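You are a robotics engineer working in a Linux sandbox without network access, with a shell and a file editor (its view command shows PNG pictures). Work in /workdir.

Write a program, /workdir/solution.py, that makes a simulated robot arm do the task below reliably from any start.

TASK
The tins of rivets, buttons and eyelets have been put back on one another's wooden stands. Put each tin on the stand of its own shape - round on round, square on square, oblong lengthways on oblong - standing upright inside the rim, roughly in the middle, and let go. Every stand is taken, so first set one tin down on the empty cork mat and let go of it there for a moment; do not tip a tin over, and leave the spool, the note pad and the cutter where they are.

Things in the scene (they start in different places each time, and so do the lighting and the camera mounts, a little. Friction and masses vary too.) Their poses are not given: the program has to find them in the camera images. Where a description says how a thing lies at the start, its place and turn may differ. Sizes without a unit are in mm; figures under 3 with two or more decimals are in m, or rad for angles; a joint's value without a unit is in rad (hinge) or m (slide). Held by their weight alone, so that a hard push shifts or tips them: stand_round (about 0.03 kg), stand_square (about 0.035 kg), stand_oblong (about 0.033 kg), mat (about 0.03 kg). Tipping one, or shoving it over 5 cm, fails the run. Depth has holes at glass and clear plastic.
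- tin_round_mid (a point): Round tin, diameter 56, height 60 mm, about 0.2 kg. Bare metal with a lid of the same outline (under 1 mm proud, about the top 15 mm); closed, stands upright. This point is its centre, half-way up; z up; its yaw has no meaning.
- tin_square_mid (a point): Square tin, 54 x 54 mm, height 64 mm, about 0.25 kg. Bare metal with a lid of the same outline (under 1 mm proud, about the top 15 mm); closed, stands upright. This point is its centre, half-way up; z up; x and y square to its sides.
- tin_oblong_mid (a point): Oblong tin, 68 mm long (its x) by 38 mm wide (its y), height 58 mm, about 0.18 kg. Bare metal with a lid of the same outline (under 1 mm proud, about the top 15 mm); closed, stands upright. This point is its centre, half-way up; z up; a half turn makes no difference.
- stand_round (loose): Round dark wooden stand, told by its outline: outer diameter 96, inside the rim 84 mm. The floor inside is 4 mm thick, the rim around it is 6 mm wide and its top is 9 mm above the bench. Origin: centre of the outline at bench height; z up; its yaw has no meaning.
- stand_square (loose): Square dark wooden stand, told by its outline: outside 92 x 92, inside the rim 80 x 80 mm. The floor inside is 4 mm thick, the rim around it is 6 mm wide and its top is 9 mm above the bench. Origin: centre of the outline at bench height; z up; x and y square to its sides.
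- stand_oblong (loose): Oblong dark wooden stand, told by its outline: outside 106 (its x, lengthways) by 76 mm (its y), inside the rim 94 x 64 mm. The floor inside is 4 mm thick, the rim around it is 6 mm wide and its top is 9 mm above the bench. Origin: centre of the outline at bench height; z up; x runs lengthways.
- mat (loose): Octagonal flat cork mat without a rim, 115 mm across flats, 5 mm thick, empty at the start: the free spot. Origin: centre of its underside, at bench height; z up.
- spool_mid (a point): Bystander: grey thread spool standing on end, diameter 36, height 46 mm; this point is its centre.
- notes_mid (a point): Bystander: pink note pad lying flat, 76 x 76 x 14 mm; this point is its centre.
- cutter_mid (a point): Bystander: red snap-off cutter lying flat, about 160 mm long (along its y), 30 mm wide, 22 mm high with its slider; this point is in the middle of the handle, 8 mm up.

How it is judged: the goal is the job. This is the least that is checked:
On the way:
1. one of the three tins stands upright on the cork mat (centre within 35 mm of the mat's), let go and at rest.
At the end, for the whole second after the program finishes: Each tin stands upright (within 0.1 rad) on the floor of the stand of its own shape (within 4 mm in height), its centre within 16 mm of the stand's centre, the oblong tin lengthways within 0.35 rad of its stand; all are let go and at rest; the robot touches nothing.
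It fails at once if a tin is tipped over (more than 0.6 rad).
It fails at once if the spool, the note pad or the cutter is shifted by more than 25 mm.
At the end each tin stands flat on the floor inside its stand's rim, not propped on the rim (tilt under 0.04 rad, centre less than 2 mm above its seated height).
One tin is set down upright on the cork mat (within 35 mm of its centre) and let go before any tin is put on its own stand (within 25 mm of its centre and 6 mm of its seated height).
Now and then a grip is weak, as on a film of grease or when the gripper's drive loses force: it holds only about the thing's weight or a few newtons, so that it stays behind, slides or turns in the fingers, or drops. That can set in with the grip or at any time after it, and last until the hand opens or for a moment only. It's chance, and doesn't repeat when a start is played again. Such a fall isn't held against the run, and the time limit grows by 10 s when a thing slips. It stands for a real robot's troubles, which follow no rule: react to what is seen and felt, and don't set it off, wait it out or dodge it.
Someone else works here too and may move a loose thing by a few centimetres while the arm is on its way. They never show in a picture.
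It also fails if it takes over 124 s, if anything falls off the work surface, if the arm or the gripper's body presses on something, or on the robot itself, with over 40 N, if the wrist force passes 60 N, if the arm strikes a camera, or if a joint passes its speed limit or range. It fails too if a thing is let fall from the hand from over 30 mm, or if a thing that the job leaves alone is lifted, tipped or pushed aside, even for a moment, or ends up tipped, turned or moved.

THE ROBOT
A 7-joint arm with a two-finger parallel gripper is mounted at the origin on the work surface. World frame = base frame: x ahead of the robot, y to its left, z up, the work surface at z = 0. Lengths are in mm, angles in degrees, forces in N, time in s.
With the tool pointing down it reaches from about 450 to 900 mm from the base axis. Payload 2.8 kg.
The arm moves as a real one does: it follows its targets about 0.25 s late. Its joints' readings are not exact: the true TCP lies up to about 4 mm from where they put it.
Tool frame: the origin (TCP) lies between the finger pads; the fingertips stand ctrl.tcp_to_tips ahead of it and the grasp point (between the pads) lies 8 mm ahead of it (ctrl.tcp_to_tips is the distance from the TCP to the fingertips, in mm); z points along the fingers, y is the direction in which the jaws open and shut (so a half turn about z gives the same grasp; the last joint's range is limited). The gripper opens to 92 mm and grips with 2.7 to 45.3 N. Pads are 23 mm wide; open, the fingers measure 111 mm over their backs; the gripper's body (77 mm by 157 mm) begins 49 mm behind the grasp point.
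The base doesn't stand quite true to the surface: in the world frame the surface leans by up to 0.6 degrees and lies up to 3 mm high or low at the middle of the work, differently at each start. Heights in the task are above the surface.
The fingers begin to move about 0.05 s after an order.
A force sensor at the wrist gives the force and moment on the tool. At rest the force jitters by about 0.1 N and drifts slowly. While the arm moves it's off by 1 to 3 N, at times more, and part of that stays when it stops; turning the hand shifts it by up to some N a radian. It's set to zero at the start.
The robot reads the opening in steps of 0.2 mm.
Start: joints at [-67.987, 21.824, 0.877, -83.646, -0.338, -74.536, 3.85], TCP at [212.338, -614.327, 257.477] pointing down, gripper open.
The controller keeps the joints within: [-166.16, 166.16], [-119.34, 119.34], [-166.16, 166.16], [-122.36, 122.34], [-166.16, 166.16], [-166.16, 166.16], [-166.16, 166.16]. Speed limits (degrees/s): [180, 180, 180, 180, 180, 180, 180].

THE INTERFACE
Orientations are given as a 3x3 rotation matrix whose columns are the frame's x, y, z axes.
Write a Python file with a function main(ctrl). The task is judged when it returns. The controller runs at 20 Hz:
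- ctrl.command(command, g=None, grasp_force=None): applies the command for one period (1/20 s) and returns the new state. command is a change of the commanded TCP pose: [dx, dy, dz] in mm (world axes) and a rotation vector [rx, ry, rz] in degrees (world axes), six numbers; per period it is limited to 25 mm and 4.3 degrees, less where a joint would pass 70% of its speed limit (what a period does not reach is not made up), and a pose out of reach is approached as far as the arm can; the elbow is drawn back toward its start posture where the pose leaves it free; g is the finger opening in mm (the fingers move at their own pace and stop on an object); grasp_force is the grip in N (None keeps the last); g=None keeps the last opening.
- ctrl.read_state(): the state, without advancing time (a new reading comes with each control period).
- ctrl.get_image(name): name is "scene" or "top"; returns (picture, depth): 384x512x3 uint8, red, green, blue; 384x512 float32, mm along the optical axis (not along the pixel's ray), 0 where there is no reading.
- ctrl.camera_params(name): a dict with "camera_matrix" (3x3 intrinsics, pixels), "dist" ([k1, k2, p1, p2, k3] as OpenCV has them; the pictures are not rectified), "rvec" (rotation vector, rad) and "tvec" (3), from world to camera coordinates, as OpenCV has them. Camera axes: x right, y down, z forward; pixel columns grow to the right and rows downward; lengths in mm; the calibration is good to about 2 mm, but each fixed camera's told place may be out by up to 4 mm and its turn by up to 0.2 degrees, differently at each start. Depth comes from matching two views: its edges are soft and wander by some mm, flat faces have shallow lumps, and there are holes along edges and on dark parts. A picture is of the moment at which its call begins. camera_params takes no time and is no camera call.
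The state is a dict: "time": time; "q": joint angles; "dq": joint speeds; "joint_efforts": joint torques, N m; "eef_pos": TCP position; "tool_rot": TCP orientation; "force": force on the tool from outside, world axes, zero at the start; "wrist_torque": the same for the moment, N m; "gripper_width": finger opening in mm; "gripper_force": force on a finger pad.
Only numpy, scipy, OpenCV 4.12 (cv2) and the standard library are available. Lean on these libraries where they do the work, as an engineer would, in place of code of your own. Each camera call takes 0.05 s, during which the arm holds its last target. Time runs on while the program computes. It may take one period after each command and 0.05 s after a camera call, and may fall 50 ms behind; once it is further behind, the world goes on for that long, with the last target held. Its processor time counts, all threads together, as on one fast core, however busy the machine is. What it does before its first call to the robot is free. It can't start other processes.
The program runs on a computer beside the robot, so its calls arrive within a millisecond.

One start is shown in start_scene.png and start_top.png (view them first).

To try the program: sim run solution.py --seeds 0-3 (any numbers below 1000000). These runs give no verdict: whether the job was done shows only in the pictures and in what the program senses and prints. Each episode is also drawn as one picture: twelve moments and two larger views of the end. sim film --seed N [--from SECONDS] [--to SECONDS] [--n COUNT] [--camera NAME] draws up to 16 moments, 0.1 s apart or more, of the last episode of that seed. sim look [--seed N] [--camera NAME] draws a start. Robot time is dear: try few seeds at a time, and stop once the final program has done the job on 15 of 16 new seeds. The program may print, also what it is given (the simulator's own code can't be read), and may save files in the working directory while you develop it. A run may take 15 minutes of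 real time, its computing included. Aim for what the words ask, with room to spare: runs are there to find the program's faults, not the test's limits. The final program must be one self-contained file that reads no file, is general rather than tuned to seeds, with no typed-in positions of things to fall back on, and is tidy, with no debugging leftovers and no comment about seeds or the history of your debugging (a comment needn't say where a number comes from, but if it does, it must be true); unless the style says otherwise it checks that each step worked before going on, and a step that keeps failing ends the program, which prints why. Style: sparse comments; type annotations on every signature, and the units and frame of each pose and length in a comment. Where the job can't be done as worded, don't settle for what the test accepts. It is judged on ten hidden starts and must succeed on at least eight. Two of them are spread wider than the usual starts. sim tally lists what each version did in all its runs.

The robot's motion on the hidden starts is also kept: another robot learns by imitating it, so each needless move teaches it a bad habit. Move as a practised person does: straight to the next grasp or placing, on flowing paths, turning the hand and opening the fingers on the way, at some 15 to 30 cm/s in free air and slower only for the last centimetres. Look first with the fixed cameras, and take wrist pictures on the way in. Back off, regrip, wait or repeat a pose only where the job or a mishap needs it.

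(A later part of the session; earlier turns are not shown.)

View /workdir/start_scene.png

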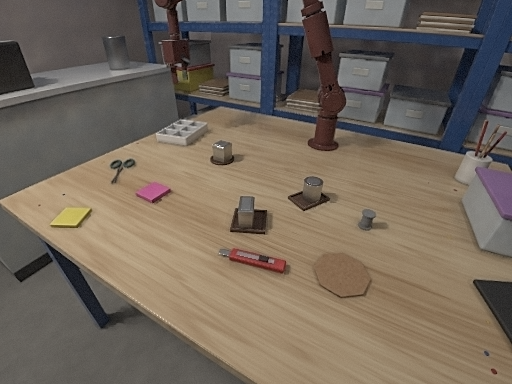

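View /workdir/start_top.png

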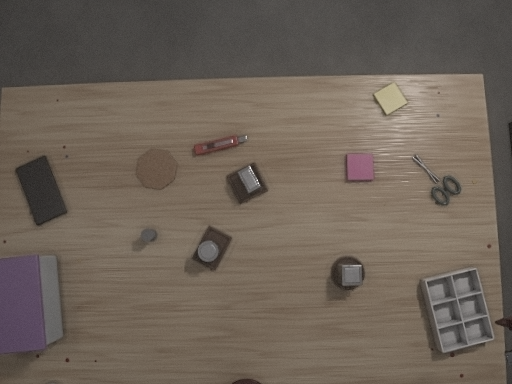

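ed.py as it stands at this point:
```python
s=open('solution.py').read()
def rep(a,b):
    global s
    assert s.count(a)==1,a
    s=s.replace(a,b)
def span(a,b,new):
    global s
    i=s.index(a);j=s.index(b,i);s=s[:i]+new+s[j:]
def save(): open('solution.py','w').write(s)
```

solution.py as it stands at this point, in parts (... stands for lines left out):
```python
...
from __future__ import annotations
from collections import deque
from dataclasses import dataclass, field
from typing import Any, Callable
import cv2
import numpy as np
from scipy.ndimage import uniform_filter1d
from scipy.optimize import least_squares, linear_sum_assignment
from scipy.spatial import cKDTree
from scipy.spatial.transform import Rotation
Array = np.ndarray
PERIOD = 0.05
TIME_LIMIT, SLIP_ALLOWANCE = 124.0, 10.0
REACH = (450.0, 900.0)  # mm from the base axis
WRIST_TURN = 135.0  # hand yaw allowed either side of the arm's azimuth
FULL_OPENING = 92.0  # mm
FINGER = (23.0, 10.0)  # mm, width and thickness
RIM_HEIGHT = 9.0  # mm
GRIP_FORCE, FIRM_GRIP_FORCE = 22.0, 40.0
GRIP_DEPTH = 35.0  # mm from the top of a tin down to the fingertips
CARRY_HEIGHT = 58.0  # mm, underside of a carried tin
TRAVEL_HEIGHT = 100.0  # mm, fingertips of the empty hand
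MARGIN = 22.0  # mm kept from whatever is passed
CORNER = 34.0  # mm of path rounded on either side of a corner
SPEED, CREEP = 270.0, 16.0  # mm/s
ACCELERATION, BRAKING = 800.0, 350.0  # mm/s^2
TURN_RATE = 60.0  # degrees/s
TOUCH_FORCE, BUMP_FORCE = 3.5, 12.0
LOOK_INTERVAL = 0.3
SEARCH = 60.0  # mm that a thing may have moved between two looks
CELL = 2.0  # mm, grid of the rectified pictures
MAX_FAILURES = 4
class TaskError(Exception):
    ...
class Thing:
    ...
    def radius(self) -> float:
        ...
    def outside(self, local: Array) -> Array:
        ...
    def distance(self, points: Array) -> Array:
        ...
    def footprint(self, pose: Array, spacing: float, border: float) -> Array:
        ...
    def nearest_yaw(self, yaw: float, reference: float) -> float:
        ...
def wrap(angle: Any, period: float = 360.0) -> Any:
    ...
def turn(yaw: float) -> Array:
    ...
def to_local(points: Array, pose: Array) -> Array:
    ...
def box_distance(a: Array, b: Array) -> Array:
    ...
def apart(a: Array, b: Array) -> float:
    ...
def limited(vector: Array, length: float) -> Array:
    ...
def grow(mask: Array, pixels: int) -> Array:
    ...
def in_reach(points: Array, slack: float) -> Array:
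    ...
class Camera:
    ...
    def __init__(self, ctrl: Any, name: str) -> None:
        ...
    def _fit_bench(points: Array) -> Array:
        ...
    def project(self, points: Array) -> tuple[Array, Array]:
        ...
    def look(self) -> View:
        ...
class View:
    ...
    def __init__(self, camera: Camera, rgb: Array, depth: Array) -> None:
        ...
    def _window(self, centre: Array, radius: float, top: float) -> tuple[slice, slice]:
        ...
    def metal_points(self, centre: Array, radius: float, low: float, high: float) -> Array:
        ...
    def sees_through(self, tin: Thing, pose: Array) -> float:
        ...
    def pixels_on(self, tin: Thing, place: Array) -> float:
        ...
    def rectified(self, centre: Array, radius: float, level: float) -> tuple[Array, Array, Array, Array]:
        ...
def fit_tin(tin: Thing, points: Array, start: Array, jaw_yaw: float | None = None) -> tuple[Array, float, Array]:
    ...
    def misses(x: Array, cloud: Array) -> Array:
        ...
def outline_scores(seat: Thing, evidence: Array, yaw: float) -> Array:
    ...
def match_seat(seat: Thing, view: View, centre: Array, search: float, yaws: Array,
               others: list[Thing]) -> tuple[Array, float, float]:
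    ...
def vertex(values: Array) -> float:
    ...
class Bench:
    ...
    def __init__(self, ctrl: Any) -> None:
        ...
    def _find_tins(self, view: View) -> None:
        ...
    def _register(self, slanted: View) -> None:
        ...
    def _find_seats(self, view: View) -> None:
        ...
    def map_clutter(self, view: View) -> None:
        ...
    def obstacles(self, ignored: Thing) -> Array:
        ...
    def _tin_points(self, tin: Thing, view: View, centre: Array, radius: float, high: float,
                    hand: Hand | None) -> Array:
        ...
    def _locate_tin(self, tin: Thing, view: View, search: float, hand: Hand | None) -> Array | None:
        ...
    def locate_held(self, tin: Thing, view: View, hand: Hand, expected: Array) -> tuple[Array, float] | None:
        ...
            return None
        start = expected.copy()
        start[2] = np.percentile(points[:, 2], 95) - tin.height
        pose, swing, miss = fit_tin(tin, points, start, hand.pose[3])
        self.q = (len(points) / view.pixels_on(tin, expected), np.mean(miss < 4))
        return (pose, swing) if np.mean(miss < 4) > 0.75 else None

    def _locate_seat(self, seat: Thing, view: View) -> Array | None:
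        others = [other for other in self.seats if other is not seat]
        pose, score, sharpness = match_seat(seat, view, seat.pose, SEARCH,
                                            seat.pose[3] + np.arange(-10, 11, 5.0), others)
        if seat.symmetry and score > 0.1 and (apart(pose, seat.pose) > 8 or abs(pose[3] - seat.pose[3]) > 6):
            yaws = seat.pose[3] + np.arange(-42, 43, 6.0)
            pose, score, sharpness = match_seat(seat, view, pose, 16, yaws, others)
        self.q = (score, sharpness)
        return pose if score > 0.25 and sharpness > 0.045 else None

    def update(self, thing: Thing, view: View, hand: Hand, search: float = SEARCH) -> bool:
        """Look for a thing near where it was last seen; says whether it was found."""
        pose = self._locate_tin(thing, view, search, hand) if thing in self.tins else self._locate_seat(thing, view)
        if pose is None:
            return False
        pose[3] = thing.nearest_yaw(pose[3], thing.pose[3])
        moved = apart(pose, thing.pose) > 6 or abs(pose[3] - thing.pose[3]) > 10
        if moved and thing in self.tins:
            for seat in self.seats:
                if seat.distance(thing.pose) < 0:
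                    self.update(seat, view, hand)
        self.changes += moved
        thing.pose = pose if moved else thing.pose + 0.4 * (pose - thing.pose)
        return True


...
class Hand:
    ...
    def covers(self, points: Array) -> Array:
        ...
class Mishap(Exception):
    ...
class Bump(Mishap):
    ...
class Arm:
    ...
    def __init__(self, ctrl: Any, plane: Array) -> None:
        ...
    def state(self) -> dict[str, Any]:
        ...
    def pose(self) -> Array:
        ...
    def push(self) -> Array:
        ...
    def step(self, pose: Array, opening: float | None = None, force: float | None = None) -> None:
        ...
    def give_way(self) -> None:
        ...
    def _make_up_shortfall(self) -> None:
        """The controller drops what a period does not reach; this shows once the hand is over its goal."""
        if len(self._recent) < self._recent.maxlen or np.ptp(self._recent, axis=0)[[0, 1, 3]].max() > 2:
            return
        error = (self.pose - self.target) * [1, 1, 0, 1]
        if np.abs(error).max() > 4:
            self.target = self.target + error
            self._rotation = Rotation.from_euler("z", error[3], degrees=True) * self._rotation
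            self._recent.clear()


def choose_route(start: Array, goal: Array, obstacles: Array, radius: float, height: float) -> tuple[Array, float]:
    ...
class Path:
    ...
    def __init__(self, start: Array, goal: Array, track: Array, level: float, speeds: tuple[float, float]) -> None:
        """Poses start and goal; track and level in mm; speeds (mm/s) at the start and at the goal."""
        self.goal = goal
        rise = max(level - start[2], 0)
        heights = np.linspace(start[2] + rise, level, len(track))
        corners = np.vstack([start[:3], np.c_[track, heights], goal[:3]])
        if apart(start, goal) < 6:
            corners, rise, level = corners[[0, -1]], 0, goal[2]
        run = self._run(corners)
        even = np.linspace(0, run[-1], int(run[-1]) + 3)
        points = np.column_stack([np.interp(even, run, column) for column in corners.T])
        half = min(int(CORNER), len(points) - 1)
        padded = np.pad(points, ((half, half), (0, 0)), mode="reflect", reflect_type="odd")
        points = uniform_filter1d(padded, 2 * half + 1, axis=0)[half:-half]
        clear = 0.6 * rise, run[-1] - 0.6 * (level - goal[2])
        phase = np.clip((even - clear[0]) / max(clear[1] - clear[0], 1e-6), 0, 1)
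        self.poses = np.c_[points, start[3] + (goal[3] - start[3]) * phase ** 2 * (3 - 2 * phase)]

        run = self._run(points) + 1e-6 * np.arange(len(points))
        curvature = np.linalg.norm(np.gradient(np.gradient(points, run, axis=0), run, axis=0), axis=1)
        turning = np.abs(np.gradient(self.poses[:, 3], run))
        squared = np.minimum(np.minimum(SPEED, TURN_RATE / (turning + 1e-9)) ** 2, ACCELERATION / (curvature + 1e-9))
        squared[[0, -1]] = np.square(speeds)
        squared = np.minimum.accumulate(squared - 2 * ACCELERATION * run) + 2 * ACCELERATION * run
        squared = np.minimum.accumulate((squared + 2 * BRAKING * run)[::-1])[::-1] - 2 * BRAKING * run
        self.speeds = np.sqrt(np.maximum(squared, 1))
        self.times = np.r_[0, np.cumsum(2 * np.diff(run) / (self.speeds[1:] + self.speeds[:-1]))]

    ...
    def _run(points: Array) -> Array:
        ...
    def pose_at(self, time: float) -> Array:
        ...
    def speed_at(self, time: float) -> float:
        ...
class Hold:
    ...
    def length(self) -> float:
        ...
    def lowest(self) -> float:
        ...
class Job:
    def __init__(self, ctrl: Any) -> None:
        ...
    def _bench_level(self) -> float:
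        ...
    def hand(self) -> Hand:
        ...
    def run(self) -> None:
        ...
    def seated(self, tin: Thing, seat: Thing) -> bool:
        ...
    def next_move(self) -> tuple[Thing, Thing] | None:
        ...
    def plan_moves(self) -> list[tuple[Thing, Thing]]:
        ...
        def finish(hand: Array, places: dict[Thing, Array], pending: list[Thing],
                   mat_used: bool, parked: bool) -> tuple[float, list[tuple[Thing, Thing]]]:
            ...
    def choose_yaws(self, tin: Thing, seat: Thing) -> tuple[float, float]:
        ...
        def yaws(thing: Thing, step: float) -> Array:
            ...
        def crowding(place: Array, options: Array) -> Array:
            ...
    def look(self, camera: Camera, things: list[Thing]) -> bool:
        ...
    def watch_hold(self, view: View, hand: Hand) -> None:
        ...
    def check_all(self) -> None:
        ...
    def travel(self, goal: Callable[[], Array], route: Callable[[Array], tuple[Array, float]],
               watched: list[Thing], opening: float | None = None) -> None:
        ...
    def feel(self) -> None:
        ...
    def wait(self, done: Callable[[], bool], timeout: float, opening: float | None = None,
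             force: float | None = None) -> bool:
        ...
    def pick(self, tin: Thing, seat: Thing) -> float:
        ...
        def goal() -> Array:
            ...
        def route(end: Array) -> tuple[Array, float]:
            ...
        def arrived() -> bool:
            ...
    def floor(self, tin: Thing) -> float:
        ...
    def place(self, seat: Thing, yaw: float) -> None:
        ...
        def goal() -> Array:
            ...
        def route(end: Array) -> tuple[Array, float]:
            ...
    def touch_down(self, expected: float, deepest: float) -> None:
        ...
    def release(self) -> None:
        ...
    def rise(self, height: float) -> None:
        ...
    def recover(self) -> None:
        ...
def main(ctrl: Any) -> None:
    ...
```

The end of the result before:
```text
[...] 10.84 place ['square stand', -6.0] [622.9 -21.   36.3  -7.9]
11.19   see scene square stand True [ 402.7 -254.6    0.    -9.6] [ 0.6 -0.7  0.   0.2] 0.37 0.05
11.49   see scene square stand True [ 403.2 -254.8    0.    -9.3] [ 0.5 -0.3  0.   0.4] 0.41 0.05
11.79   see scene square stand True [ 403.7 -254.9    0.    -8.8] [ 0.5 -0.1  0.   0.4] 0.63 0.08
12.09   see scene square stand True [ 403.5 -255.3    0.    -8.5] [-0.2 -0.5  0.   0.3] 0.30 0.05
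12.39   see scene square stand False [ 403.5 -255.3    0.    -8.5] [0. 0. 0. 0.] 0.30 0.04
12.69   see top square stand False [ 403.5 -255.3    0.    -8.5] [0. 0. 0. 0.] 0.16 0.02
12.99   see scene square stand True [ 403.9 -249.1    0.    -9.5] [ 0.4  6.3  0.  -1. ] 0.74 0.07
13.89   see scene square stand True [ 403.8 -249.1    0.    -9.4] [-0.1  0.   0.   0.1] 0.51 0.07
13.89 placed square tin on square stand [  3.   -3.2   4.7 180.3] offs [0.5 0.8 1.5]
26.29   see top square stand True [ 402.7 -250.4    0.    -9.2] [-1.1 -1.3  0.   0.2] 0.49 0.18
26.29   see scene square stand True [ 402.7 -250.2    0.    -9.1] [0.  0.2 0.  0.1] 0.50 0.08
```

```bash
cd /workdir; python3 - <<'E'
from ed import *
rep("if np.abs(error).max() > 4:","if np.abs(error).max() > 7:")
rep("        if apart(start, goal) < 6:\n","        if apart(start, goal) < 6 and abs(goal[3] - start[3]) < 8:\n")
rep("def _locate_seat(self, seat: Thing, view: View) -> Array | None:\n",'def _locate_seat(self, seat: Thing, view: View) -> tuple[Array | None, float]:\n        """The pose of a seat, if it is seen, and how well (up to 1)."""\n')
rep("return pose if score > 0.25 and sharpness > 0.045 else None","return (pose if score > 0.25 and sharpness > 0.045 else None), score")
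rep('''        pose = self._locate_tin(thing, view, search, hand) if thing in self.tins else self._locate_seat(thing, view)
''','''        if thing in self.tins:
            pose, quality = self._locate_tin(thing, view, search, hand), 1.0
        else:
            pose, quality = self._locate_seat(thing, view)
''')
rep("moved = apart(pose, thing.pose) > 6 or","moved = apart(pose, thing.pose) > 11 - 5 * quality or")
rep("thing.pose + 0.4 * (pose - thing.pose)","thing.pose + 0.45 * quality ** 2 * (pose - thing.pose)")
save()
E
cat > inj.py <<'E'

import random as _r
_r.seed(_os.getpid());_J={'hold':None,'n':0,'left':0}
def _inject(s,g,f):
    h=s.job and s.job.hold
    if _J['left']:
        _J['left']-=1
        return (None if _J['left'] else 0.0),f
    if h and h is not _J['hold']:
        _J.update(hold=h,t0=s.c.read_state()['time'],n=_J['n']+1,at=_r.uniform(.7,1.5),kind=_r.choice(['drop','slide']))
    if h and _J['n'] in(1,3,5) and _J['at'] and s.c.read_state()['time']-_J['t0']>_J['at']:
        _J['at']=0;_log('INJECT',_J['kind'],h.tin.name,s.job.arm.pose);print(_L[-1])
        _J['left']=4 if _J['kind']=='drop' else 1
        return h.width+(2 if _J['kind']=='drop' else 0.4),f
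    return g,f
E
rm runs/*; cat solution.py dbg_tail.py inj.py > dbgi.py; sim run dbgi.py --seeds 17-20 | grep -v -e printed
```

```text
seed 17: ran (6.92 s, 0.33 s of it while the program computed)
  peaks (forces smoothed over 0.04 s; joint_speed as a share of its limit): {'wrist_N': 2.3, 'joint_speed': 0.18}
    4.47 INJECT drop round tin [ 516.5 -212.4   84.9  -71.4]
    4.62   held [ 536.5 -207.4   87.7  -71.3] (array([-1.2, -0.1, -5.5,  0. ]), -0.5) 0.42 0.99 [-2.2 -1.1  1.7]
    round tin to mat: the tin slipped out of the fingers
    Stopped: the round tin is not to be seen standing upright
    final [[127.6, -365.7, 0], [8.1, 284.4, 8.6], [-18.5, 108.5, 2.9]]
    log 16151_10698
seed 18: ran (28.38 s, 0.38 s of it while the program computed)
  peaks (forces smoothed over 0.04 s; joint_speed as a share of its limit): {'wrist_N': 10.13, 'joint_speed': 0.22}; upsets: ['mat was moved 35 mm at 2.8 s']
    3.17   see scene mat True [696.  -38.5   0.    0. ] [30.4 16.1  0.   0. ] 0.62 0.15
    4.77 INJECT drop square tin [ 607.4 -130.    90.   -49.1]
    square tin to mat: the tin slipped out of the fingers
    5.87   see top square tin True [ 629.8 -110.7    0.6  112.6] [-35.9 -44.4 -61.2 -19.2] 0.10 0.00
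    9.87 placed square tin on mat [  5.9   0.6   5.2 112.2] offs [-1.5 -0.8  0.8]
    14.22 INJECT slide round tin [ 554.5 -175.8   75.6  -68. ]
    15.22 placed round tin on round stand [  5.4   0.2   3.9 -61.7] offs [-1.8 -0.6 -2.2]
    22.12 placed oblong tin on oblong stand [ 5.3 -0.5  5.3  1.3] offs [-2.4  0.9 -6. ]
    25.87 INJECT drop square tin [691.3  38.1  89.6  19. ]
    26.17   held [668.9 102.7  92.1  16. ] (array([-16.6, -14.3, -44.5,   0. ]), 36.3) 0.70 0.93 [-2.4  0.8 -5.1]
    square tin to square stand: the tin slipped out of the fingers
    Stopped: the square tin is not to be seen standing upright
    final [[5.4, -0.0, 0], [85.6, -214.9, 12.2], [5.6, -1.3, 2.3]]
    log 16212_10699
seed 19: ran (20.36 s, 0.46 s of it while the program computed)
  peaks (forces smoothed over 0.04 s; joint_speed as a share of its limit): {'wrist_N': 7.48, 'joint_speed': 0.36}
    4.38 INJECT slide square tin [ 535.3 -268.4   91.4 -113.9]
    5.98 placed square tin on mat [ -0.9  -2.7   5.3 155.3] offs [-2.6  1.7 -3. ]
    13.03 placed round tin on round stand [  -1.3   -1.     4.9 -108.7] offs [-3.3  1.9 -2.5]
    17.83 INJECT drop oblong tin [539.8  54.3  85.7  -0.3]
    oblong tin to oblong stand: the tin slipped out of the fingers
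    Stopped: the oblong tin is not to be seen standing upright
    final [[-1.3, -0.1, 0], [192.0, -154.9, -27.1], [-46.1, -54.5, 1.0]]
    log 16189_10697
seed 20: ran (22.09 s, 0.49 s of it while the program computed)
  peaks (forces smoothed over 0.04 s; joint_speed as a share of its limit): {'wrist_N': 13.46, 'joint_speed': 0.35}; upsets: ['mat was moved 26 mm at 1.6 s']
    1.73   see scene mat True [ 383.6 -219.8    0.     0. ] [-22.6  16.4   0.    0. ] 0.85 0.17
    4.83 INJECT slide round tin [ 402.1 -147.6   83.9  -70.7]
    5.98 placed round tin on mat [ -2.   -0.1   6.7 -70.9] offs [-2.9 -0.5 -0.3]
    oblong tin to oblong stand: the tin slipped out of the fingers
    12.78 INJECT drop oblong tin [ 525.3 -140.5   82.8   10.8]
    13.08   held [ 473.9 -108.4   84.8   -1.7] (array([ 17.4,  -1.9, -54.4,   0. ]), -10.5) 0.53 0.96 [-2.5 -1.3  3.7]
    oblong tin to oblong stand: the tin slipped out of the fingers
    13.89   see top oblong tin True [ 500.  -119.3    5.8   15.2] [ 43.3 -22.  -55.1  16.9] 0.20 0.03
    square tin to square stand: the tin slipped out of the fingers
    20.34 INJECT drop square tin [586.8  23.   90.2  18.6]
    20.59   held [595.4 -31.8  91.1  22. ] (array([ -9.3,   8. , -54.1,   0. ]), 11.5) 0.70 1.00 [-1.7 -2.2  2.7]
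    square tin to square stand: the tin slipped out of the fingers
    Stopped: the square tin keeps failing to reach the square stand
    final [[-136.8, -394.3, 0], [5.7, 101.3, -6.5], [76.5, -41.2, 25.5]]
    log 16202_10700
seed 17 drawn, picture: /workdir/pics/film_25_17.png
seed 18 drawn, picture: /workdir/pics/film_25_18.png
seed 19 drawn, picture: /workdir/pics/film_25_19.png
seed 20 drawn, picture: /workdir/pics/film_25_20.png
4 run
```

View /workdir/pics/film_25_17.png

View /workdir/pics/film_25_19.png

View /workdir/pics/film_25_18.png

```bash
cd /workdir; for k in 16151_10698 16212_10699 16189_10697; do grep -A30 "recover" runs/$k.txt | tail -22 | grep -v -e stand -e mat| cut -c1-150; echo; done; grep -v " see " runs/16202_10700.txt | cut -c1-140 | tail -42
```

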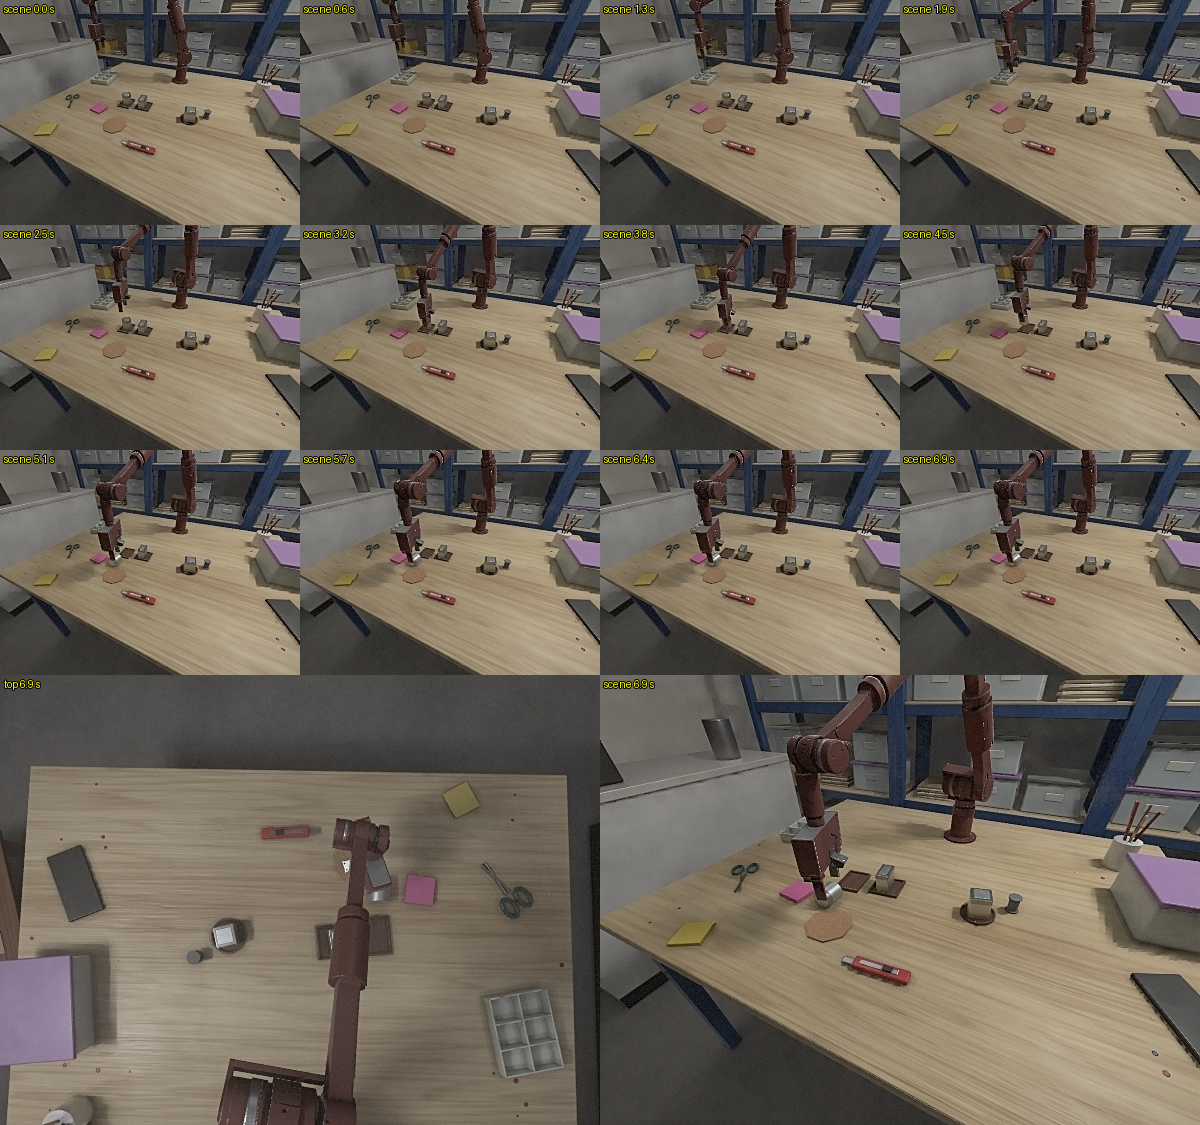

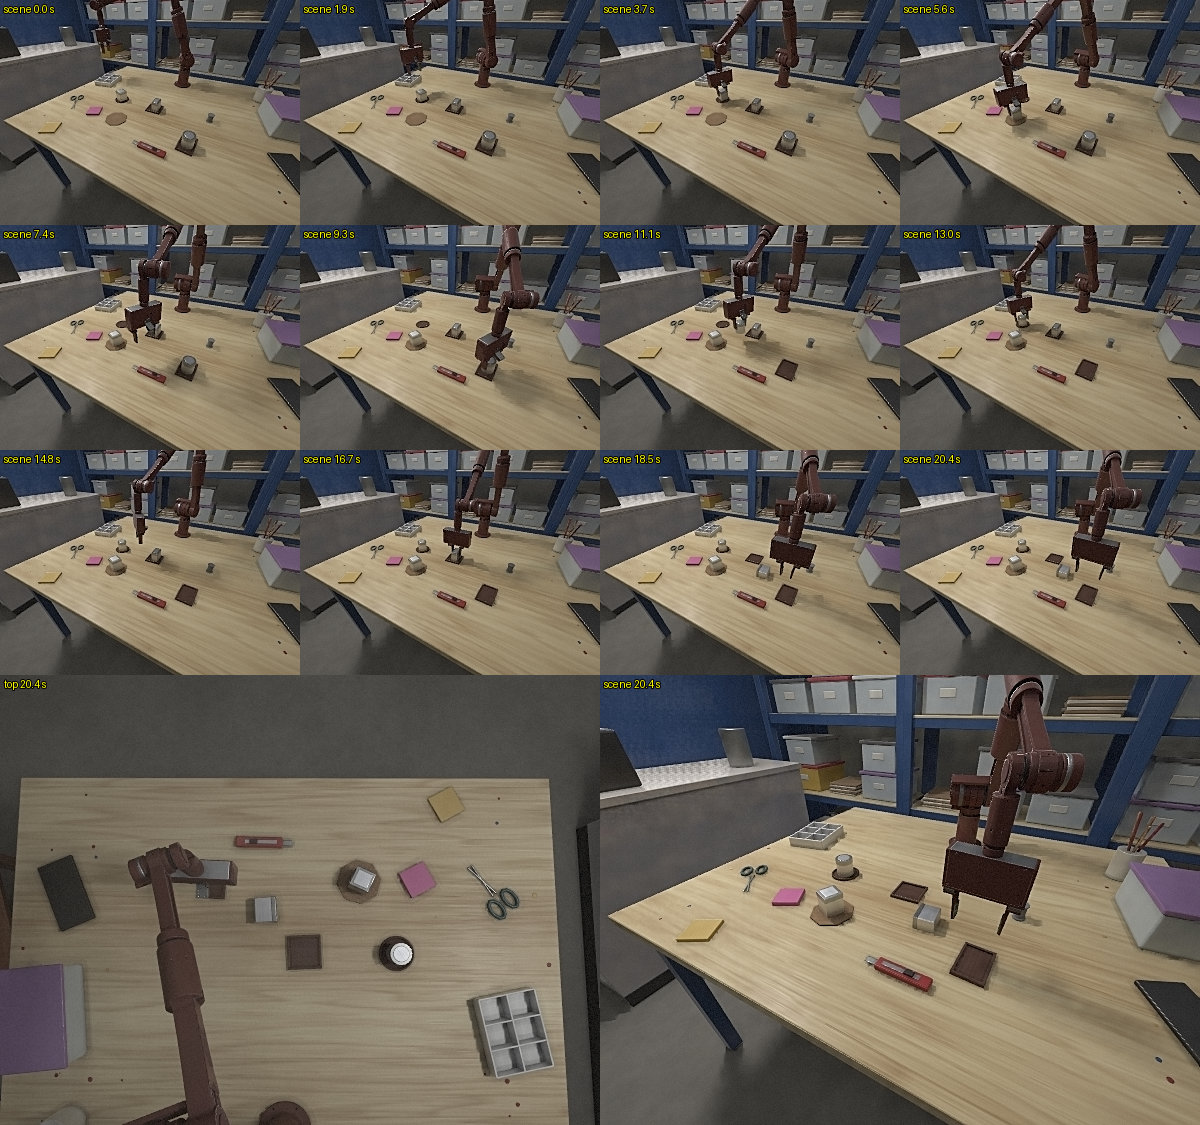

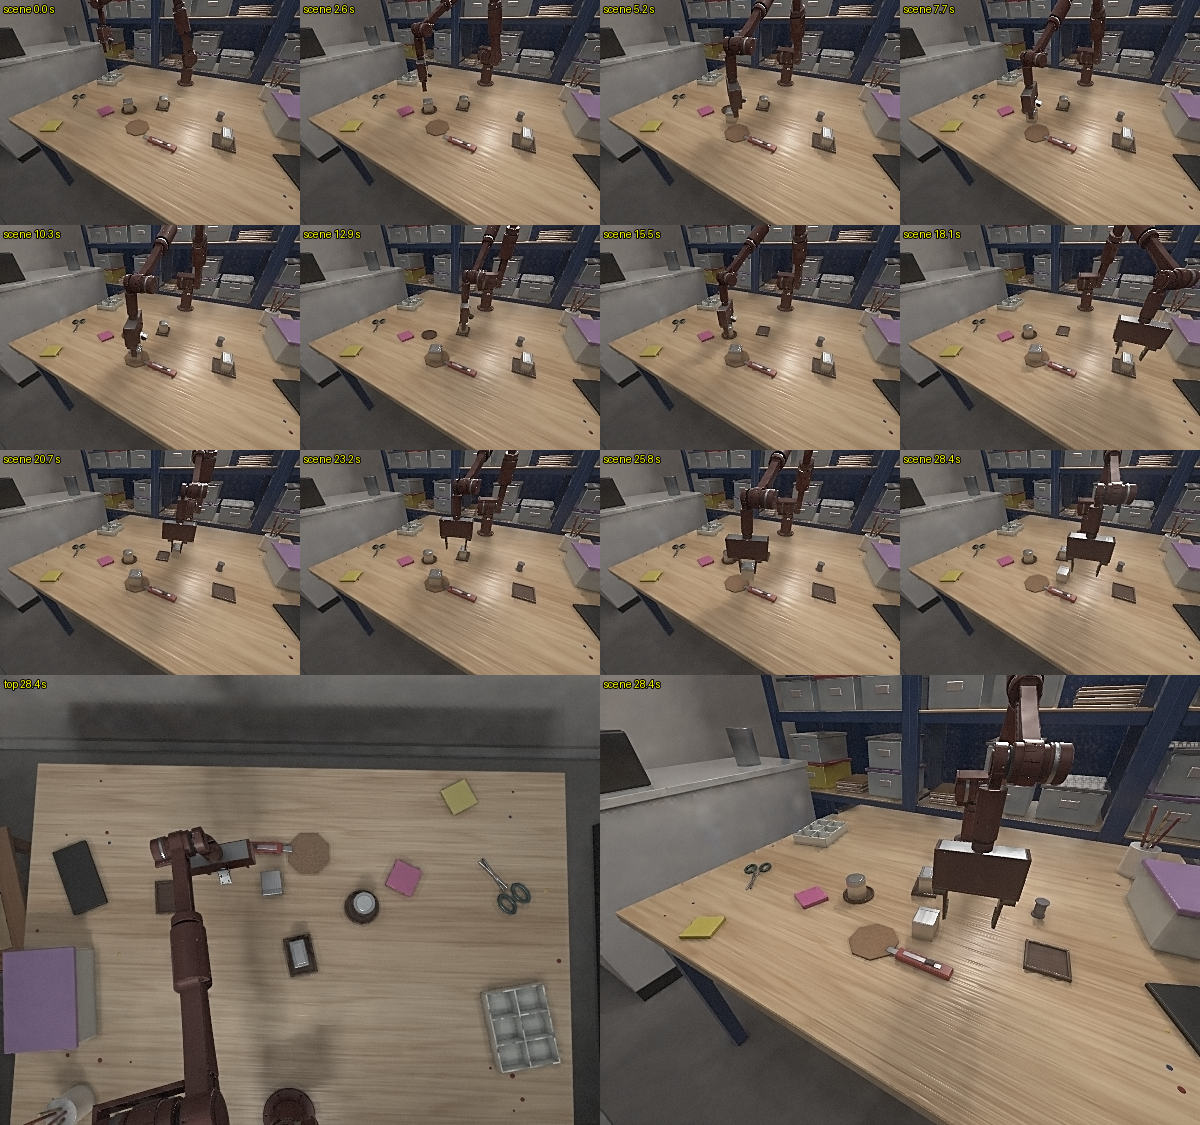

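```text
4.88 recover [] [ 614.8 -183.3   92.2  -71.2]
5.53 check_all [] [ 669.  -165.6  101.5  -70.9]
5.62   see top round tin False [ 612.2 -184.5   60.8  -71.3] [0. 0. 0. 0.] 0.83 0.00
5.62   see scene round tin False [ 612.2 -184.5   60.8  -71.3] [0. 0. 0. 0.] 0.68 0.00
5.62   see top round tin False [ 612.2 -184.5   60.8  -71.3] [0. 0. 0. 0.] 0.83 0.00
5.62   see scene round tin False [ 612.2 -184.5   60.8  -71.3] [0. 0. 0. 0.] 0.68 0.00

6.27   see scene square tin True [ 628.2 -108.5    0.4  112.8] [-0.6  0.7 -0.   0.5] 1.00 0.00
6.27   see scene round tin True [422.2 -17.    5.1  64.2] [-0.1  0.2  0.   0. ] 1.00 0.00
6.27   see scene oblong tin True [572.6 341.9   5.6   4.2] [ 0.  -0.1  0.2  0. ] 1.00 0.00
6.57   see scene square tin True [ 628.5 -110.3    0.7  112.6] [ 0.2 -1.7  0.3 -0.2] 1.00 0.00
6.57   see scene round tin True [422.2 -17.3   5.2  64.2] [ 0.1 -0.3  0.1  0. ] 1.00 0.00
6.57   see scene oblong tin True [572.4 341.9   5.6   3.7] [-0.1 -0.1  0.1 -0.5] 1.00 0.00
6.87   see scene square tin True [ 629.  -111.3    0.9  112.7] [ 0.5 -1.   0.2  0.1] 1.00 0.00
6.87   see scene round tin True [422.2 -17.2   5.4  64.2] [-0.   0.2  0.2  0. ] 1.00 0.00
6.87   see scene oblong tin True [572.5 341.8   5.6   4.2] [ 0.  -0.  -0.   0.5] 1.00 0.00
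7.22   see scene square tin True [ 629.3 -111.9    0.9  113.2] [ 0.4 -0.6 -0.1  0.5] 0.96 0.00
--
26.22 recover [] [662.6 127.4  92.2  14.3]
26.92 check_all [] [645.4 168.6 101.2  11.9]
27.02   see top round tin True [ 561.8 -183.3    5.2  -67.7] [-0.1 -0.1  0.2  0. ] 0.91 0.00
27.02   see scene round tin True [ 561.8 -183.2    5.4  -67.7] [-0.   0.1  0.2  0. ] 1.00 0.00
27.02   see top square tin False [659.7 126.6  61.9 106. ] [0. 0. 0. 0.] 0.87 0.01
27.02   see scene square tin False [659.7 126.6  61.9 106. ] [0. 0. 0. 0.] None
27.02   see top square tin False [659.7 126.6  61.9 106. ] [0. 0. 0. 0.] 0.85 0.00
27.02   see scene square tin False [659.7 126.6  61.9 106. ] [0. 0. 0. 0.] None

18.28 recover [] [614.  148.5  86.9  -1.9]
18.88 check_all [] [642.8 186.1  96.6  -2.5]
18.98   see top round tin True [ 453.5 -299.6    5.  -114.7] [-0.   0.4 -0.9  0. ] 0.89 0.00
18.98   see scene round tin True [ 453.5 -299.7    5.1 -114.7] [ 0.  -0.2  0.   0. ] 0.99 0.00
18.98   see top square tin True [ 649.5 -203.     5.7  155.5] [-0.5  0.1 -0.4 -0.2] 0.90 0.00
18.98   see scene square tin True [ 649.8 -203.3    6.   155.6] [ 0.3 -0.3  0.3  0.1] 1.00 0.00
18.98   see top oblong tin False [611.  151.3  62.4  -1.6] [0. 0. 0. 0.] None
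18.98   see scene oblong tin False [611.  151.3  62.4  -1.6] [0. 0. 0. 0.] None
18.98   see top oblong tin False [611.  151.3  62.4  -1.6] [0. 0. 0. 0.] None
18.98   see scene oblong tin False [611.  151.3  62.4  -1.6] [0. 0. 0. 0.] None

0.33 pick ['round tin', 'mat'] [ 215.8 -614.   233.   -70.8]
3.88 place ['mat', -70.82036380739925] [417.3 -77.4  30.  -71. ]
4.23   held [413.8 -76.8  33.4 -71. ] (array([-3.4, -0.6,  1.5,  0. ]), 2.8) 0.25 0.99 [0.  0.  0.5]
4.53   held [413.3 -85.   68.3 -70.6] (array([-0.6, -0. ,  0.8,  0. ]), 1.7) 0.28 1.00 [-2.4 -0.5  0.3]
4.83   held [ 401.9 -137.2   83.   -70.7] (array([-1.5,  0.7,  1.5,  0. ]), 1.7) 0.27 1.00 [-2.6 -0.6  0.2]
4.83 INJECT slide round tin [ 402.1 -147.6   83.9  -70.7]
5.13   held [ 386.2 -195.5   80.2  -70.8] (array([ 0.5,  0.6, -2.5,  0. ]), 1.3) 0.32 1.00 [-3.  -0.6 -0.1]
5.73 release [] [ 382.8 -220.2   34.1  -70.9]
5.98 placed round tin on mat [ -2.   -0.1   6.7 -70.9] offs [-2.9 -0.5 -0.3]
5.98 pick ['oblong tin', 'oblong stand'] [ 383.1 -220.8   32.7  -71. ]
9.13 place ['oblong stand', -13.390603065490723] [ 591.2 -186.    27.9   25.1]
9.48   held [ 586.5 -186.1   30.8   25.2] (array([ 1.5, -1.2, -1.1,  0. ]), -0.7) 0.84 1.00 [-2.9 -0.5  3.4]
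9.68 recover [] [ 586.7 -182.7   61.5   24.7]
10.28 check_all [] [ 564.7 -168.    96.2   20.7]
10.43 pick ['oblong tin', 'oblong stand'] [ 563.1 -169.6   98.2   20.5]
11.83 place ['oblong stand', -13.112013964786911] [ 587.6 -181.8   27.8   24.4]
12.18   held [ 582.4 -182.2   30.3   24.4] (array([ 0.5, -0.2,  1.6,  0. ]), -1.2) 0.86 1.00 [-2.5 -1.3  3.5]
12.48   held [ 578.  -178.4   67.4   23.2] (array([-0.9,  0.3,  1.3,  0. ]), -0.4) 0.83 1.00 [-2.4 -1.5  3.7]
12.78   held [ 533.1 -148.7   82.1   13.4] (array([0.7, 0.4, 1.3, 0. ]), -0.1) 0.88 1.00 [-2.5 -1.3  3.4]
12.78 INJECT drop oblong tin [ 525.3 -140.5   82.8   10.8]
13.08   held [ 473.9 -108.4   84.8   -1.7] (array([ 17.4,  -1.9, -54.4,   0. ]), -10.5) 0.53 0.96 [-2.5 -1.3  3.7]
13.13 recover [] [458.4 -95.1  83.5  -5.6]
13.73 check_all [] [430.2 -81.3  96.8 -11.4]
13.94 pick ['square tin', 'square stand'] [429.5 -82.4  98.9 -11.6]
16.24 place ['square stand', 28.37260437762791] [513.1 175.7  34.1  10. ]
16.59   held [508.1 173.   36.6   9.8] (array([ 0. , -0.9, -1.7,  0. ]), -0.6) 0.92 1.00 [-1.6 -2.1  3.2]
16.84 recover [] [518.  171.4  72.7  10.2]
17.49 check_all [] [540.  136.   98.8  11.3]
17.64 pick ['square tin', 'square stand'] [540.6 133.8  99.7  11.1]
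19.04 place ['square stand', 28.316721706646742] [512.7 172.6  33.9  10.7]
19.39   held [507.9 169.2  36.6  10.6] (array([-0.3, -0.2,  0.8,  0. ]), -1.9) 0.95 1.00 [-1.6 -2.3  3.1]
19.69   held [515.8 165.6  72.1  11.4] (array([-0.3,  0.4,  1. ,  0. ]), 0.1) 1.01 0.99 [-1.7 -2.3  2.9]
19.99   held [545.6 119.6  88.2  13.1] (array([-0.1, -0.1,  1.2,  0. ]), -0.8) 0.94 0.99 [-1.7 -2.2  2.8]
20.29   held [577.3  46.9  90.1  16.9] (array([-0.2,  0.6,  0.9,  0. ]), -0.0) 0.91 0.99 [-1.7 -2.3  2.7]
20.34 INJECT drop square tin [586.8  23.   90.2  18.6]
20.59   held [595.4 -31.8  91.1  22. ] (array([ -9.3,   8. , -54.1,   0. ]), 11.5) 0.70 1.00 [-1.7 -2.2  2.7]
```

```bash
cd /workdir; awk '$1>12 && $1<15.3' runs/16212_10699.txt | grep -v -e "oblong tin" -e "square tin"| cut -c1-150; python3 - <<'E'
import pickle,numpy as np
np.set_printoptions(precision=1,suppress=True,linewidth=170)
ST,_=pickle.load(open('runs/16212_10699.pkl','rb'))
p=ST[0][2]['eef_pos'].copy()
for c,g,s in ST:
    p=p+c[:3]
    if 13.9<s['time']<15.5 or 21.2<s['time']<22.2: print('%.2f'%s['time'],p,s['eef_pos']-p,s['force'],round(s['gripper_width']),s['tool_rot'][:2,2]*57,s['q'])
E
```

```text
12.02   see scene round tin True [421.9 -17.5   5.2  64.2] [ 0.1 -0.1 -0.9  0. ] 1.00 0.00
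12.02   see scene round stand True [ 555.9 -183.5    0.    -6. ] [-0.1 -0.2  0.   0. ] 0.89 0.19
12.17   see scene round tin False [421.9 -17.5   5.2  64.2] [0. 0. 0. 0.] None
12.67 place ['round stand', -67.71401674183396] [427.1 -16.5  30.9 -67.7]
13.02   held [425.  -18.3  34.8 -67.9] (array([-1.3,  0.2,  1.6,  0. ]), 0.7) 0.26 1.00 [-1.5 -0.8 -1.2]
13.02   see scene round stand True [ 556.  -183.5    0.    -6. ] [ 0.1 -0.1  0.   0. ] 0.89 0.17
13.32   held [432.7 -22.9  69.7 -67.5] (array([-0.6, -0.1,  0.9,  0. ]), -2.1) 0.28 1.00 [-1.8 -0.7 -1.5]
13.32   see scene round stand True [ 555.9 -183.6    0.    -6. ] [-0.1 -0.1  0.   0. ] 0.88 0.18
13.62   held [467.1 -64.5  85.8 -67.5] (array([0.1, 0.6, 0.7, 0. ]), 0.9) 0.31 1.00 [-1.9 -0.7 -1.5]
13.62   see scene round stand True [ 555.9 -183.6    0.    -6. ] [0. 0. 0. 0.] 0.87 0.19
13.92   held [ 515.1 -125.9   88.3  -67.9] (array([0.4, 0.1, 1.3, 0. ]), -0.6) 0.35 1.00 [-1.8 -0.7 -1.7]
13.92   see scene round stand True [ 555.9 -183.5    0.    -6. ] [-0.   0.1  0.   0. ] 0.92 0.16
14.22   held [ 549.5 -172.1   80.2  -68. ] (array([-0.6,  1. ,  2.3,  0. ]), 1.6) 0.33 1.00 [-1.8 -0.7 -1.7]
14.22   see scene round stand True [ 556.3 -183.2    0.    -6. ] [0.4 0.3 0.  0. ] 0.83 0.14
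14.22 INJECT slide round tin [ 554.5 -175.8   75.6  -68. ]
14.97 release [] [ 564.4 -184.3   30.7  -67.7]
15.22   see scene round tin False [ 561.7 -182.9    3.9  -67.7] [0. 0. 0. 0.] None
15.22   see scene round stand True [ 556.3 -183.1    0.    -6. ] [0.1 0.  0.  0. ] 0.53 0.11
15.22 placed round tin on round stand [  5.4   0.2   3.9 -61.7] offs [-1.8 -0.6 -2.2]
13.97 [ 559.3 -175.1   96.6] [-28.2  31.5   9.9] [ 0.1 -0.1 -1.7] 56 [ 0.3 -0.3] [   7.5   24.1  -22.4 -103.9   10.8  -53.7   48.4]
14.02 [ 562.3 -178.8   91.4] [-25.4  26.4  14.5] [-0.1 -1.3 -1. ] 56 [ 0.3 -0.4] [   6.3   24.9  -22.  -102.9   10.9  -54.    47.7]
14.07 [ 564.4 -181.4   84.7] [-22.   21.8  19.8] [-0.  -1.  -0.6] 56 [ 0.3 -0.4] [   5.2   25.6  -21.6 -101.9   11.   -54.1   47.1]
14.12 [ 565.4 -182.7   77.7] [-18.1  16.8  24.5] [ 0.7 -1.2 -0.8] 56 [ 0.3 -0.4] [   4.2   26.3  -21.2 -101.2   11.1  -54.2   46.6]
14.17 [ 565.8 -183.2   68.5] [-14.7  11.9  30.3] [-0.4 -1.3 -1.3] 56 [ 0.3 -0.3] [   3.3   27.   -20.7 -100.6   11.1  -54.1   46.1]
14.27 [ 566.1 -183.3   61.2] [-9.3  4.6 27.6] [ 0.  -0.8 -1.7] 56 [ 0.2 -0.3] [  1.8  28.3 -19.8 -99.9  11.2 -53.5  45.5]
14.32 [ 566.2 -183.3   57.5] [-7.6  2.8 26. ] [-0.3 -0.9 -1.2] 56 [ 0.1 -0.2] [  1.2  28.9 -19.4 -99.7  11.3 -53.2  45.2]
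14.37 [ 566.3 -183.3   54.6] [-6.2  1.5 23.5] [-0.3 -0.7 -1.3] 56 [ 0.1 -0.2] [  0.8  29.3 -18.9 -99.7  11.3 -52.7  45.1]
14.42 [ 566.3 -183.3   52.6] [-5.2  0.7 20.5] [-0.6 -0.1 -1.7] 56 [ 0.  -0.1] [  0.4  29.8 -18.5 -99.7  11.3 -52.3  45. ]
14.47 [ 566.4 -183.3   51.5] [-3.9  0.2 17.2] [-0.1 -0.7 -1.7] 56 [ 0.  -0.1] [  0.   30.1 -18.1 -99.7  11.3 -51.9  44.9]
14.52 [ 566.4 -183.3   50.7] [-2.7 -0.1 14.4] [ 0.2 -0.7 -1.4] 56 [ 0.1 -0.1] [ -0.3  30.4 -17.8 -99.7  11.3 -51.6  44.9]
14.57 [ 566.4 -183.3   49.9] [-1.5 -0.3 12.4] [ 0.1 -0.2 -1.4] 56 [ 0.2 -0.1] [ -0.6  30.6 -17.4 -99.7  11.3 -51.2  44.9]
14.62 [ 566.4 -183.3   49.1] [-1.1 -0.6 10.7] [-0.3  0.2 -1.7] 56 [ 0.2 -0.1] [ -0.9  30.8 -17.1 -99.7  11.1 -51.   45. ]
14.67 [ 566.4 -183.3   48.3] [-1.1 -0.7  9.3] [-0.3 -0.1 -2.1] 56 [ 0.1 -0.1] [ -1.1  30.9 -16.8 -99.8  11.  -50.8  45. ]
14.72 [ 566.4 -183.3   47.5] [-1.3 -0.8  8.1] [-0.5 -0.7 -2.2] 56 [ 0.1 -0. ] [ -1.4  30.9 -16.5 -99.9  10.9 -50.6  45.1]
14.77 [ 566.4 -183.3   46.7] [-1.5 -0.8  7.3] [-0.2 -0.4 -1.9] 56 [ 0.1 -0. ] [  -1.6   31.   -16.2 -100.    10.7  -50.4   45.2]
14.82 [ 566.4 -183.3   45.9] [-1.6 -0.9  6.8] [-0.2 -0.2 -1.8] 56 [ 0. -0.] [  -1.8   31.   -15.9 -100.1   10.5  -50.2   45.4]
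14.87 [ 566.4 -183.3   45.1] [-1.8 -0.9  6.3] [-0.1 -0.  -1.3] 56 [ 0. -0.] [  -2.    31.   -15.6 -100.2   10.4  -50.1   45.5]
14.92 [ 566.4 -183.3   44.3] [-1.9 -0.9  6. ] [ 0.2 -0.5 -1.8] 56 [ 0. -0.] [  -2.2   31.   -15.4 -100.3   10.2  -50.    45.6]
14.97 [ 566.4 -183.3   43.5] [-2.  -1.   5.8] [0.3 0.2 5. ] 56 [-0. -0.] [  -2.4   31.1  -15.1 -100.4   10.1  -49.9   45.7]
15.02 [ 566.4 -183.3   48.4] [-1.9 -0.9  0.9] [ 0.  -0.1  6.3] 56 [-0.1 -0. ] [  -2.6   31.   -14.9 -100.4    9.9  -49.9   45.9]
15.07 [ 566.4 -183.3   48.4] [-1.8 -0.9  0.8] [-0.7  0.4 10.9] 56 [-0.2 -0.1] [  -2.7   31.   -14.7 -100.4    9.7  -50.    46. ]
15.12 [ 566.4 -183.3   48.4] [-1.2 -0.5 -0.7] [ 1.  -0.5 -0.7] 61 [ 0.  -0.1] [  -2.9   31.   -14.4 -100.5    9.6  -49.6   46.1]
15.17 [ 566.4 -183.3   48.4] [-1.8  0.1 -1.2] [ 0.  -0.4 -0. ] 72 [-0.1 -0. ] [  -3.    31.   -14.2 -100.6    9.4  -49.7   46.3]
15.27 [ 566.4 -183.3   49.4] [-1.8  0.6 -2.3] [ 0.2  0.1 -0.3] 86 [-0.1 -0. ] [  -3.3   30.9  -13.8 -100.7    9.1  -49.7   46.5]
15.32 [ 566.4 -183.3   52.5] [-2.   0.4 -4.9] [ 0.3 -0.1 -0.4] 87 [-0.1 -0. ] [  -3.4   30.8  -13.6 -100.7    9.   -49.7   46.6]
15.37 [ 566.4 -183.3   57.5] [-2.2  0.1 -9.1] [ 0.2 -0.6 -0.3] 88 [-0.1 -0. ] [  -3.6   30.7  -13.4 -100.7    8.8  -49.8   46.7]
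15.42 [ 566.4 -183.3   64.6] [ -2.4  -0.1 -14.8] [ 0.  -0.3 -0.5] 88 [-0.1 -0. ] [  -3.7   30.5  -13.3 -100.7    8.7  -49.9   46.8]
15.47 [ 566.4 -183.3   73.6] [ -2.8  -0.3 -21.7] [-0.4 -0.  -0.1] 88 [-0.2 -0. ] [  -3.9   30.3  -13.1 -100.7    8.5  -50.1   46.9]
21.22 [437.2 -15.7  57.1] [ 1.8  6.2 28.2] [-0.4 -1.2 -2.1] 38 [0.2 0.1] [  15.2   11.8  -12.  -121.4    3.5  -46.9  -12.9]
21.27 [437.3 -15.6  53.6] [ 0.7  3.6 26.7] [-0.6 -0.7 -1.7] 38 [0.2 0.2] [  15.8   12.4  -13.1 -121.5    4.1  -46.2  -13.8]
21.32 [437.4 -15.5  51. ] [ 0.1  1.8 24.3] [-0.3 -0.2 -1.5] 38 [0.3 0.2] [  16.5   13.1  -14.1 -121.6    4.7  -45.5  -14.5]
21.37 [437.5 -15.5  49.3] [-0.4  0.6 21.3] [ 0.  -1.7 -2.1] 38 [0.3 0.2] [  17.1   13.7  -15.  -121.7    5.2  -44.9  -15.2]
21.42 [437.5 -15.5  48.6] [-0.8 -0.2 17.6] [ 0.2 -1.5 -2.1] 38 [0.3 0.2] [  17.6   14.3  -15.7 -121.8    5.7  -44.3  -15.7]
21.47 [437.5 -15.5  47.8] [-1.1 -0.6 14.5] [ 0.3 -1.8 -2.5] 38 [0.2 0.1] [  18.1   14.9  -16.3 -121.8    6.2  -43.8  -16.1]
21.52 [437.5 -15.5  47. ] [-1.5 -0.8 12. ] [ 0.  -1.2 -2. ] 38 [0.2 0.1] [  18.5   15.3  -16.8 -121.9    6.5  -43.4  -16.5]
21.57 [437.5 -15.5  46.2] [-1.7 -0.9 10.1] [ 0.5 -1.5 -2.2] 38 [0.1 0.1] [  18.8   15.7  -17.2 -121.9    6.8  -43.1  -16.7]
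21.62 [437.5 -15.5  45.4] [-1.8 -1.   8.7] [ 0.4 -0.9 -2.3] 38 [0.1 0. ] [  19.1   16.1  -17.5 -121.9    7.1  -42.8  -16.9]
21.67 [437.5 -15.5  44.6] [-1.9 -1.   7.7] [ 0.3 -0.9 -2. ] 38 [0.1 0. ] [  19.3   16.3  -17.7 -122.     7.3  -42.6  -17.1]
21.72 [437.5 -15.5  43.8] [-2.1 -0.9  7. ] [ 0.  -0.9 -1.9] 38 [0.1 0. ] [  19.5   16.5  -18.  -122.     7.5  -42.4  -17.3]
21.77 [437.5 -15.5  43. ] [-2.1 -0.9  6.4] [ 0.8 -0.9 -2.3] 38 [ 0.1 -0. ] [  19.7   16.7  -18.1 -122.     7.7  -42.2  -17.4]
21.82 [437.5 -15.5  42.2] [-2.2 -0.9  6. ] [ 0.7 -1.  -1.8] 38 [ 0. -0.] [  19.8   16.9  -18.3 -122.     7.8  -42.1  -17.6]
21.87 [437.5 -15.5  41.4] [-2.2 -0.9  6.1] [ 0.2 -1.1  2.7] 38 [ 0. -0.] [  20.    17.1  -18.4 -122.     7.9  -42.1  -17.6]
21.92 [437.5 -15.5  46.5] [-2.2 -0.8  0.8] [ 0.3 -0.3 11.2] 38 [-0.  -0.1] [  20.2   17.1  -18.6 -121.9    7.9  -42.1  -17.6]
21.97 [437.5 -15.5  46.5] [-2.3 -0.6  0.8] [-0.  -1.7  9.9] 38 [-0.1 -0.2] [  20.4   17.2  -18.8 -121.9    7.8  -42.1  -17.6]
22.02 [437.5 -15.5  46.5] [-2.   0.3 -0. ] [ 0.2 -1.5  0. ] 44 [ 0.1 -0. ] [  20.5   17.3  -18.9 -122.     8.2  -41.8  -17.8]
22.07 [437.5 -15.5  46.5] [-2.   0.4 -0. ] [ 0.2 -0.8  0.2] 54 [ 0.1 -0. ] [  20.6   17.3  -19.  -122.     8.3  -41.8  -17.9]
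22.17 [437.5 -15.5  47.5] [-2.6  0.1 -0.9] [ 0.5 -1.  -0.1] 68 [ 0.  -0.1] [  20.7   17.3  -19.1 -122.     8.3  -41.9  -17.9]
```

```bash
cd /workdir; python3 - <<'E'
import pickle,numpy as np
np.set_printoptions(precision=1,suppress=True,linewidth=170)
ST,_=pickle.load(open('runs/16212_10699.pkl','rb'))
p=ST[0][2]['eef_pos'].copy()
for c,g,s in ST:
    p=p+c[:3]
    if 5.0<s['time']<6.2 or 6.9<s['time']<7.9: print('%.2f'%s['time'],c[:3],p,s['eef_pos']-p,s['force'],round(s['gripper_width']))
E
```

```text
5.02 [ 7.7  8.1 -3.9] [686.7 -46.6 103.7] [-34.9 -34.9   8.2] [-0.4 -0.7  0.1] 56
5.12 [ 5.3  5.6 -7.1] [692.  -41.   96.6] [-25.5 -24.5  14.4] [ 0.  -0.3  0. ] 40
5.17 [0. 0. 0.] [692.  -41.   96.6] [-19.7 -17.9  13.2] [-0.8  0.2  0.8] 28
5.22 [0.  0.  1.1] [692.  -41.   97.7] [-14.9 -12.7   9.9] [ 0.8 -0.5 -0.2] 34
5.27 [0. 0. 3.] [692.  -41.  100.8] [-11.5  -8.7   4.5] [ 0.1 -0.5 -0.4] 44
5.32 [0.  0.  4.8] [692.  -41.  105.6] [-8.9 -5.4 -2. ] [ 0.3 -0.3 -0.4] 56
5.37 [0.  0.  4.6] [692.  -41.  110.2] [-7.  -3.1 -7.2] [-0.1  0.  -0.3] 69
5.42 [0.  0.  3.7] [692. -41. 114.] [ -5.6  -2.  -10.2] [-0.2  0.  -0.4] 81
5.47 [0.  0.  2.9] [692.  -41.  116.8] [ -4.6  -1.9 -11.3] [-0.4 -0.1 -0.5] 88
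5.52 [0. 0. 2.] [692.  -41.  118.8] [ -3.7  -1.9 -11.2] [-0.1 -0.2 -0. ] 90
5.57 [0.  0.  0.9] [692.  -41.  119.7] [ -3.4  -1.9 -10.6] [ 0.2 -0.4  0.1] 91
5.62 [0.  0.  0.5] [692.  -41.  120.2] [-3.3 -1.8 -9.4] [-0.2 -0.5 -0.4] 91
5.67 [0. 0. 0.] [692.  -41.  120.2] [-3.1 -1.8 -7.4] [-0.  -0.6 -0. ] 91
5.72 [0. 0. 0.] [692.  -41.  120.2] [-2.9 -1.7 -5.4] [ 0.  -0.7  0.2] 92
5.77 [0. 0. 0.] [692.  -41.  120.2] [-2.7 -1.7 -3.7] [-0.  -0.5 -0.1] 92
5.97 [-0.7 -0.8 -0. ] [691.3 -41.8 120.2] [-1.8 -0.6 -0.1] [-0.4 -0.4  0.1] 92
6.02 [-2.1 -2.2 -0. ] [689.2 -44.  120.1] [0.2 1.7 0.3] [-0.3 -0.2  0.1] 92
6.07 [-3.4 -3.7 -0. ] [685.8 -47.7 120.1] [3.5 5.3 0.7] [-0.3 -0.4 -0.2] 92
6.12 [-4.8 -5.2 -0.1] [681.  -52.9 120.1] [8.2 9.8 1.5] [-0.2 -0.  -0.1] 92
6.17 [-6.1 -6.6 -0.1] [674.9 -59.5 120. ] [13.7 15.1  2.5] [ 0.  -0.  -0.2] 92
6.92 [ 0.2 -0.5 -6.4] [ 629.5 -109.8   55.9] [ 0.4  1.2 29.9] [ 0.  -0.4 -0.9] 92
6.97 [ 0.1 -0.3 -3.2] [ 629.6 -110.1   52.7] [-0.2  0.7 26.8] [-0.4 -0.7 -0.3] 92
7.02 [ 0.1 -0.2 -2.3] [ 629.7 -110.2   50.4] [-0.5  0.3 23.3] [-0.9 -0.4 -0.4] 92
7.07 [ 0.  -0.1 -1.3] [ 629.8 -110.3   49.2] [-1.2 -0.1 19.2] [-0.8 -0.3 -0.6] 92
7.12 [ 0.  -0.1 -0.7] [ 629.8 -110.4   48.5] [-1.6 -0.3 15.3] [-0.3 -0.4 -0.6] 92
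7.17 [ 0.  -0.  -0.1] [ 629.8 -110.4   48.4] [-1.9 -0.5 11.7] [-0.1  0.1 -0.3] 92
7.27 [0. 0. 0.] [ 629.8 -110.4   48.4] [-2.2 -1.   6.6] [-0.4 -0.4  0.3] 92
7.32 [0. 0. 0.] [ 629.8 -110.4   48.4] [-2.2 -1.2  5.1] [-0.2 -0.6 -0.2] 92
7.37 [0. 0. 0.] [ 629.8 -110.4   48.4] [-2.3 -1.3  4. ] [-0.1 -0.3 -0.2] 92
7.42 [0. 0. 0.] [ 629.8 -110.4   48.4] [-2.3 -1.4  3.2] [-0.1 -0.4  0.2] 92
7.47 [0. 0. 0.] [ 629.8 -110.4   48.4] [-2.3 -1.5  2.7] [ 0.  -0.   0.3] 92
7.57 [0. 0. 0.] [ 629.8 -110.4   48.4] [-2.3 -1.3  2.1] [ 0.  -0.3 -0.1] 76
7.62 [0. 0. 0.] [ 629.8 -110.4   48.4] [-2.3 -1.3  1.9] [ 0.2 -0.1 -0.1] 64
7.67 [0. 0. 0.] [ 629.8 -110.4   48.4] [-2.2 -1.   1.8] [-1.2 -1.1  2.9] 54
7.72 [ 0.  -0.   1.1] [ 629.8 -110.4   49.5] [-2.2 -1.   0.8] [-0.4 -0.4  1.6] 54
7.77 [0. 0. 3.] [ 629.8 -110.4   52.5] [-2.2 -1.  -2.3] [-0.6 -0.3  1.3] 54
7.82 [0. 0. 5.] [ 629.8 -110.4   57.6] [-2.2 -1.  -7.3] [-0.2 -0.4  1.1] 54
7.87 [0. 0. 7.] [ 629.8 -110.4   64.6] [ -2.4  -0.9 -14.3] [ 1.1 -0.4  0.7] 54
```

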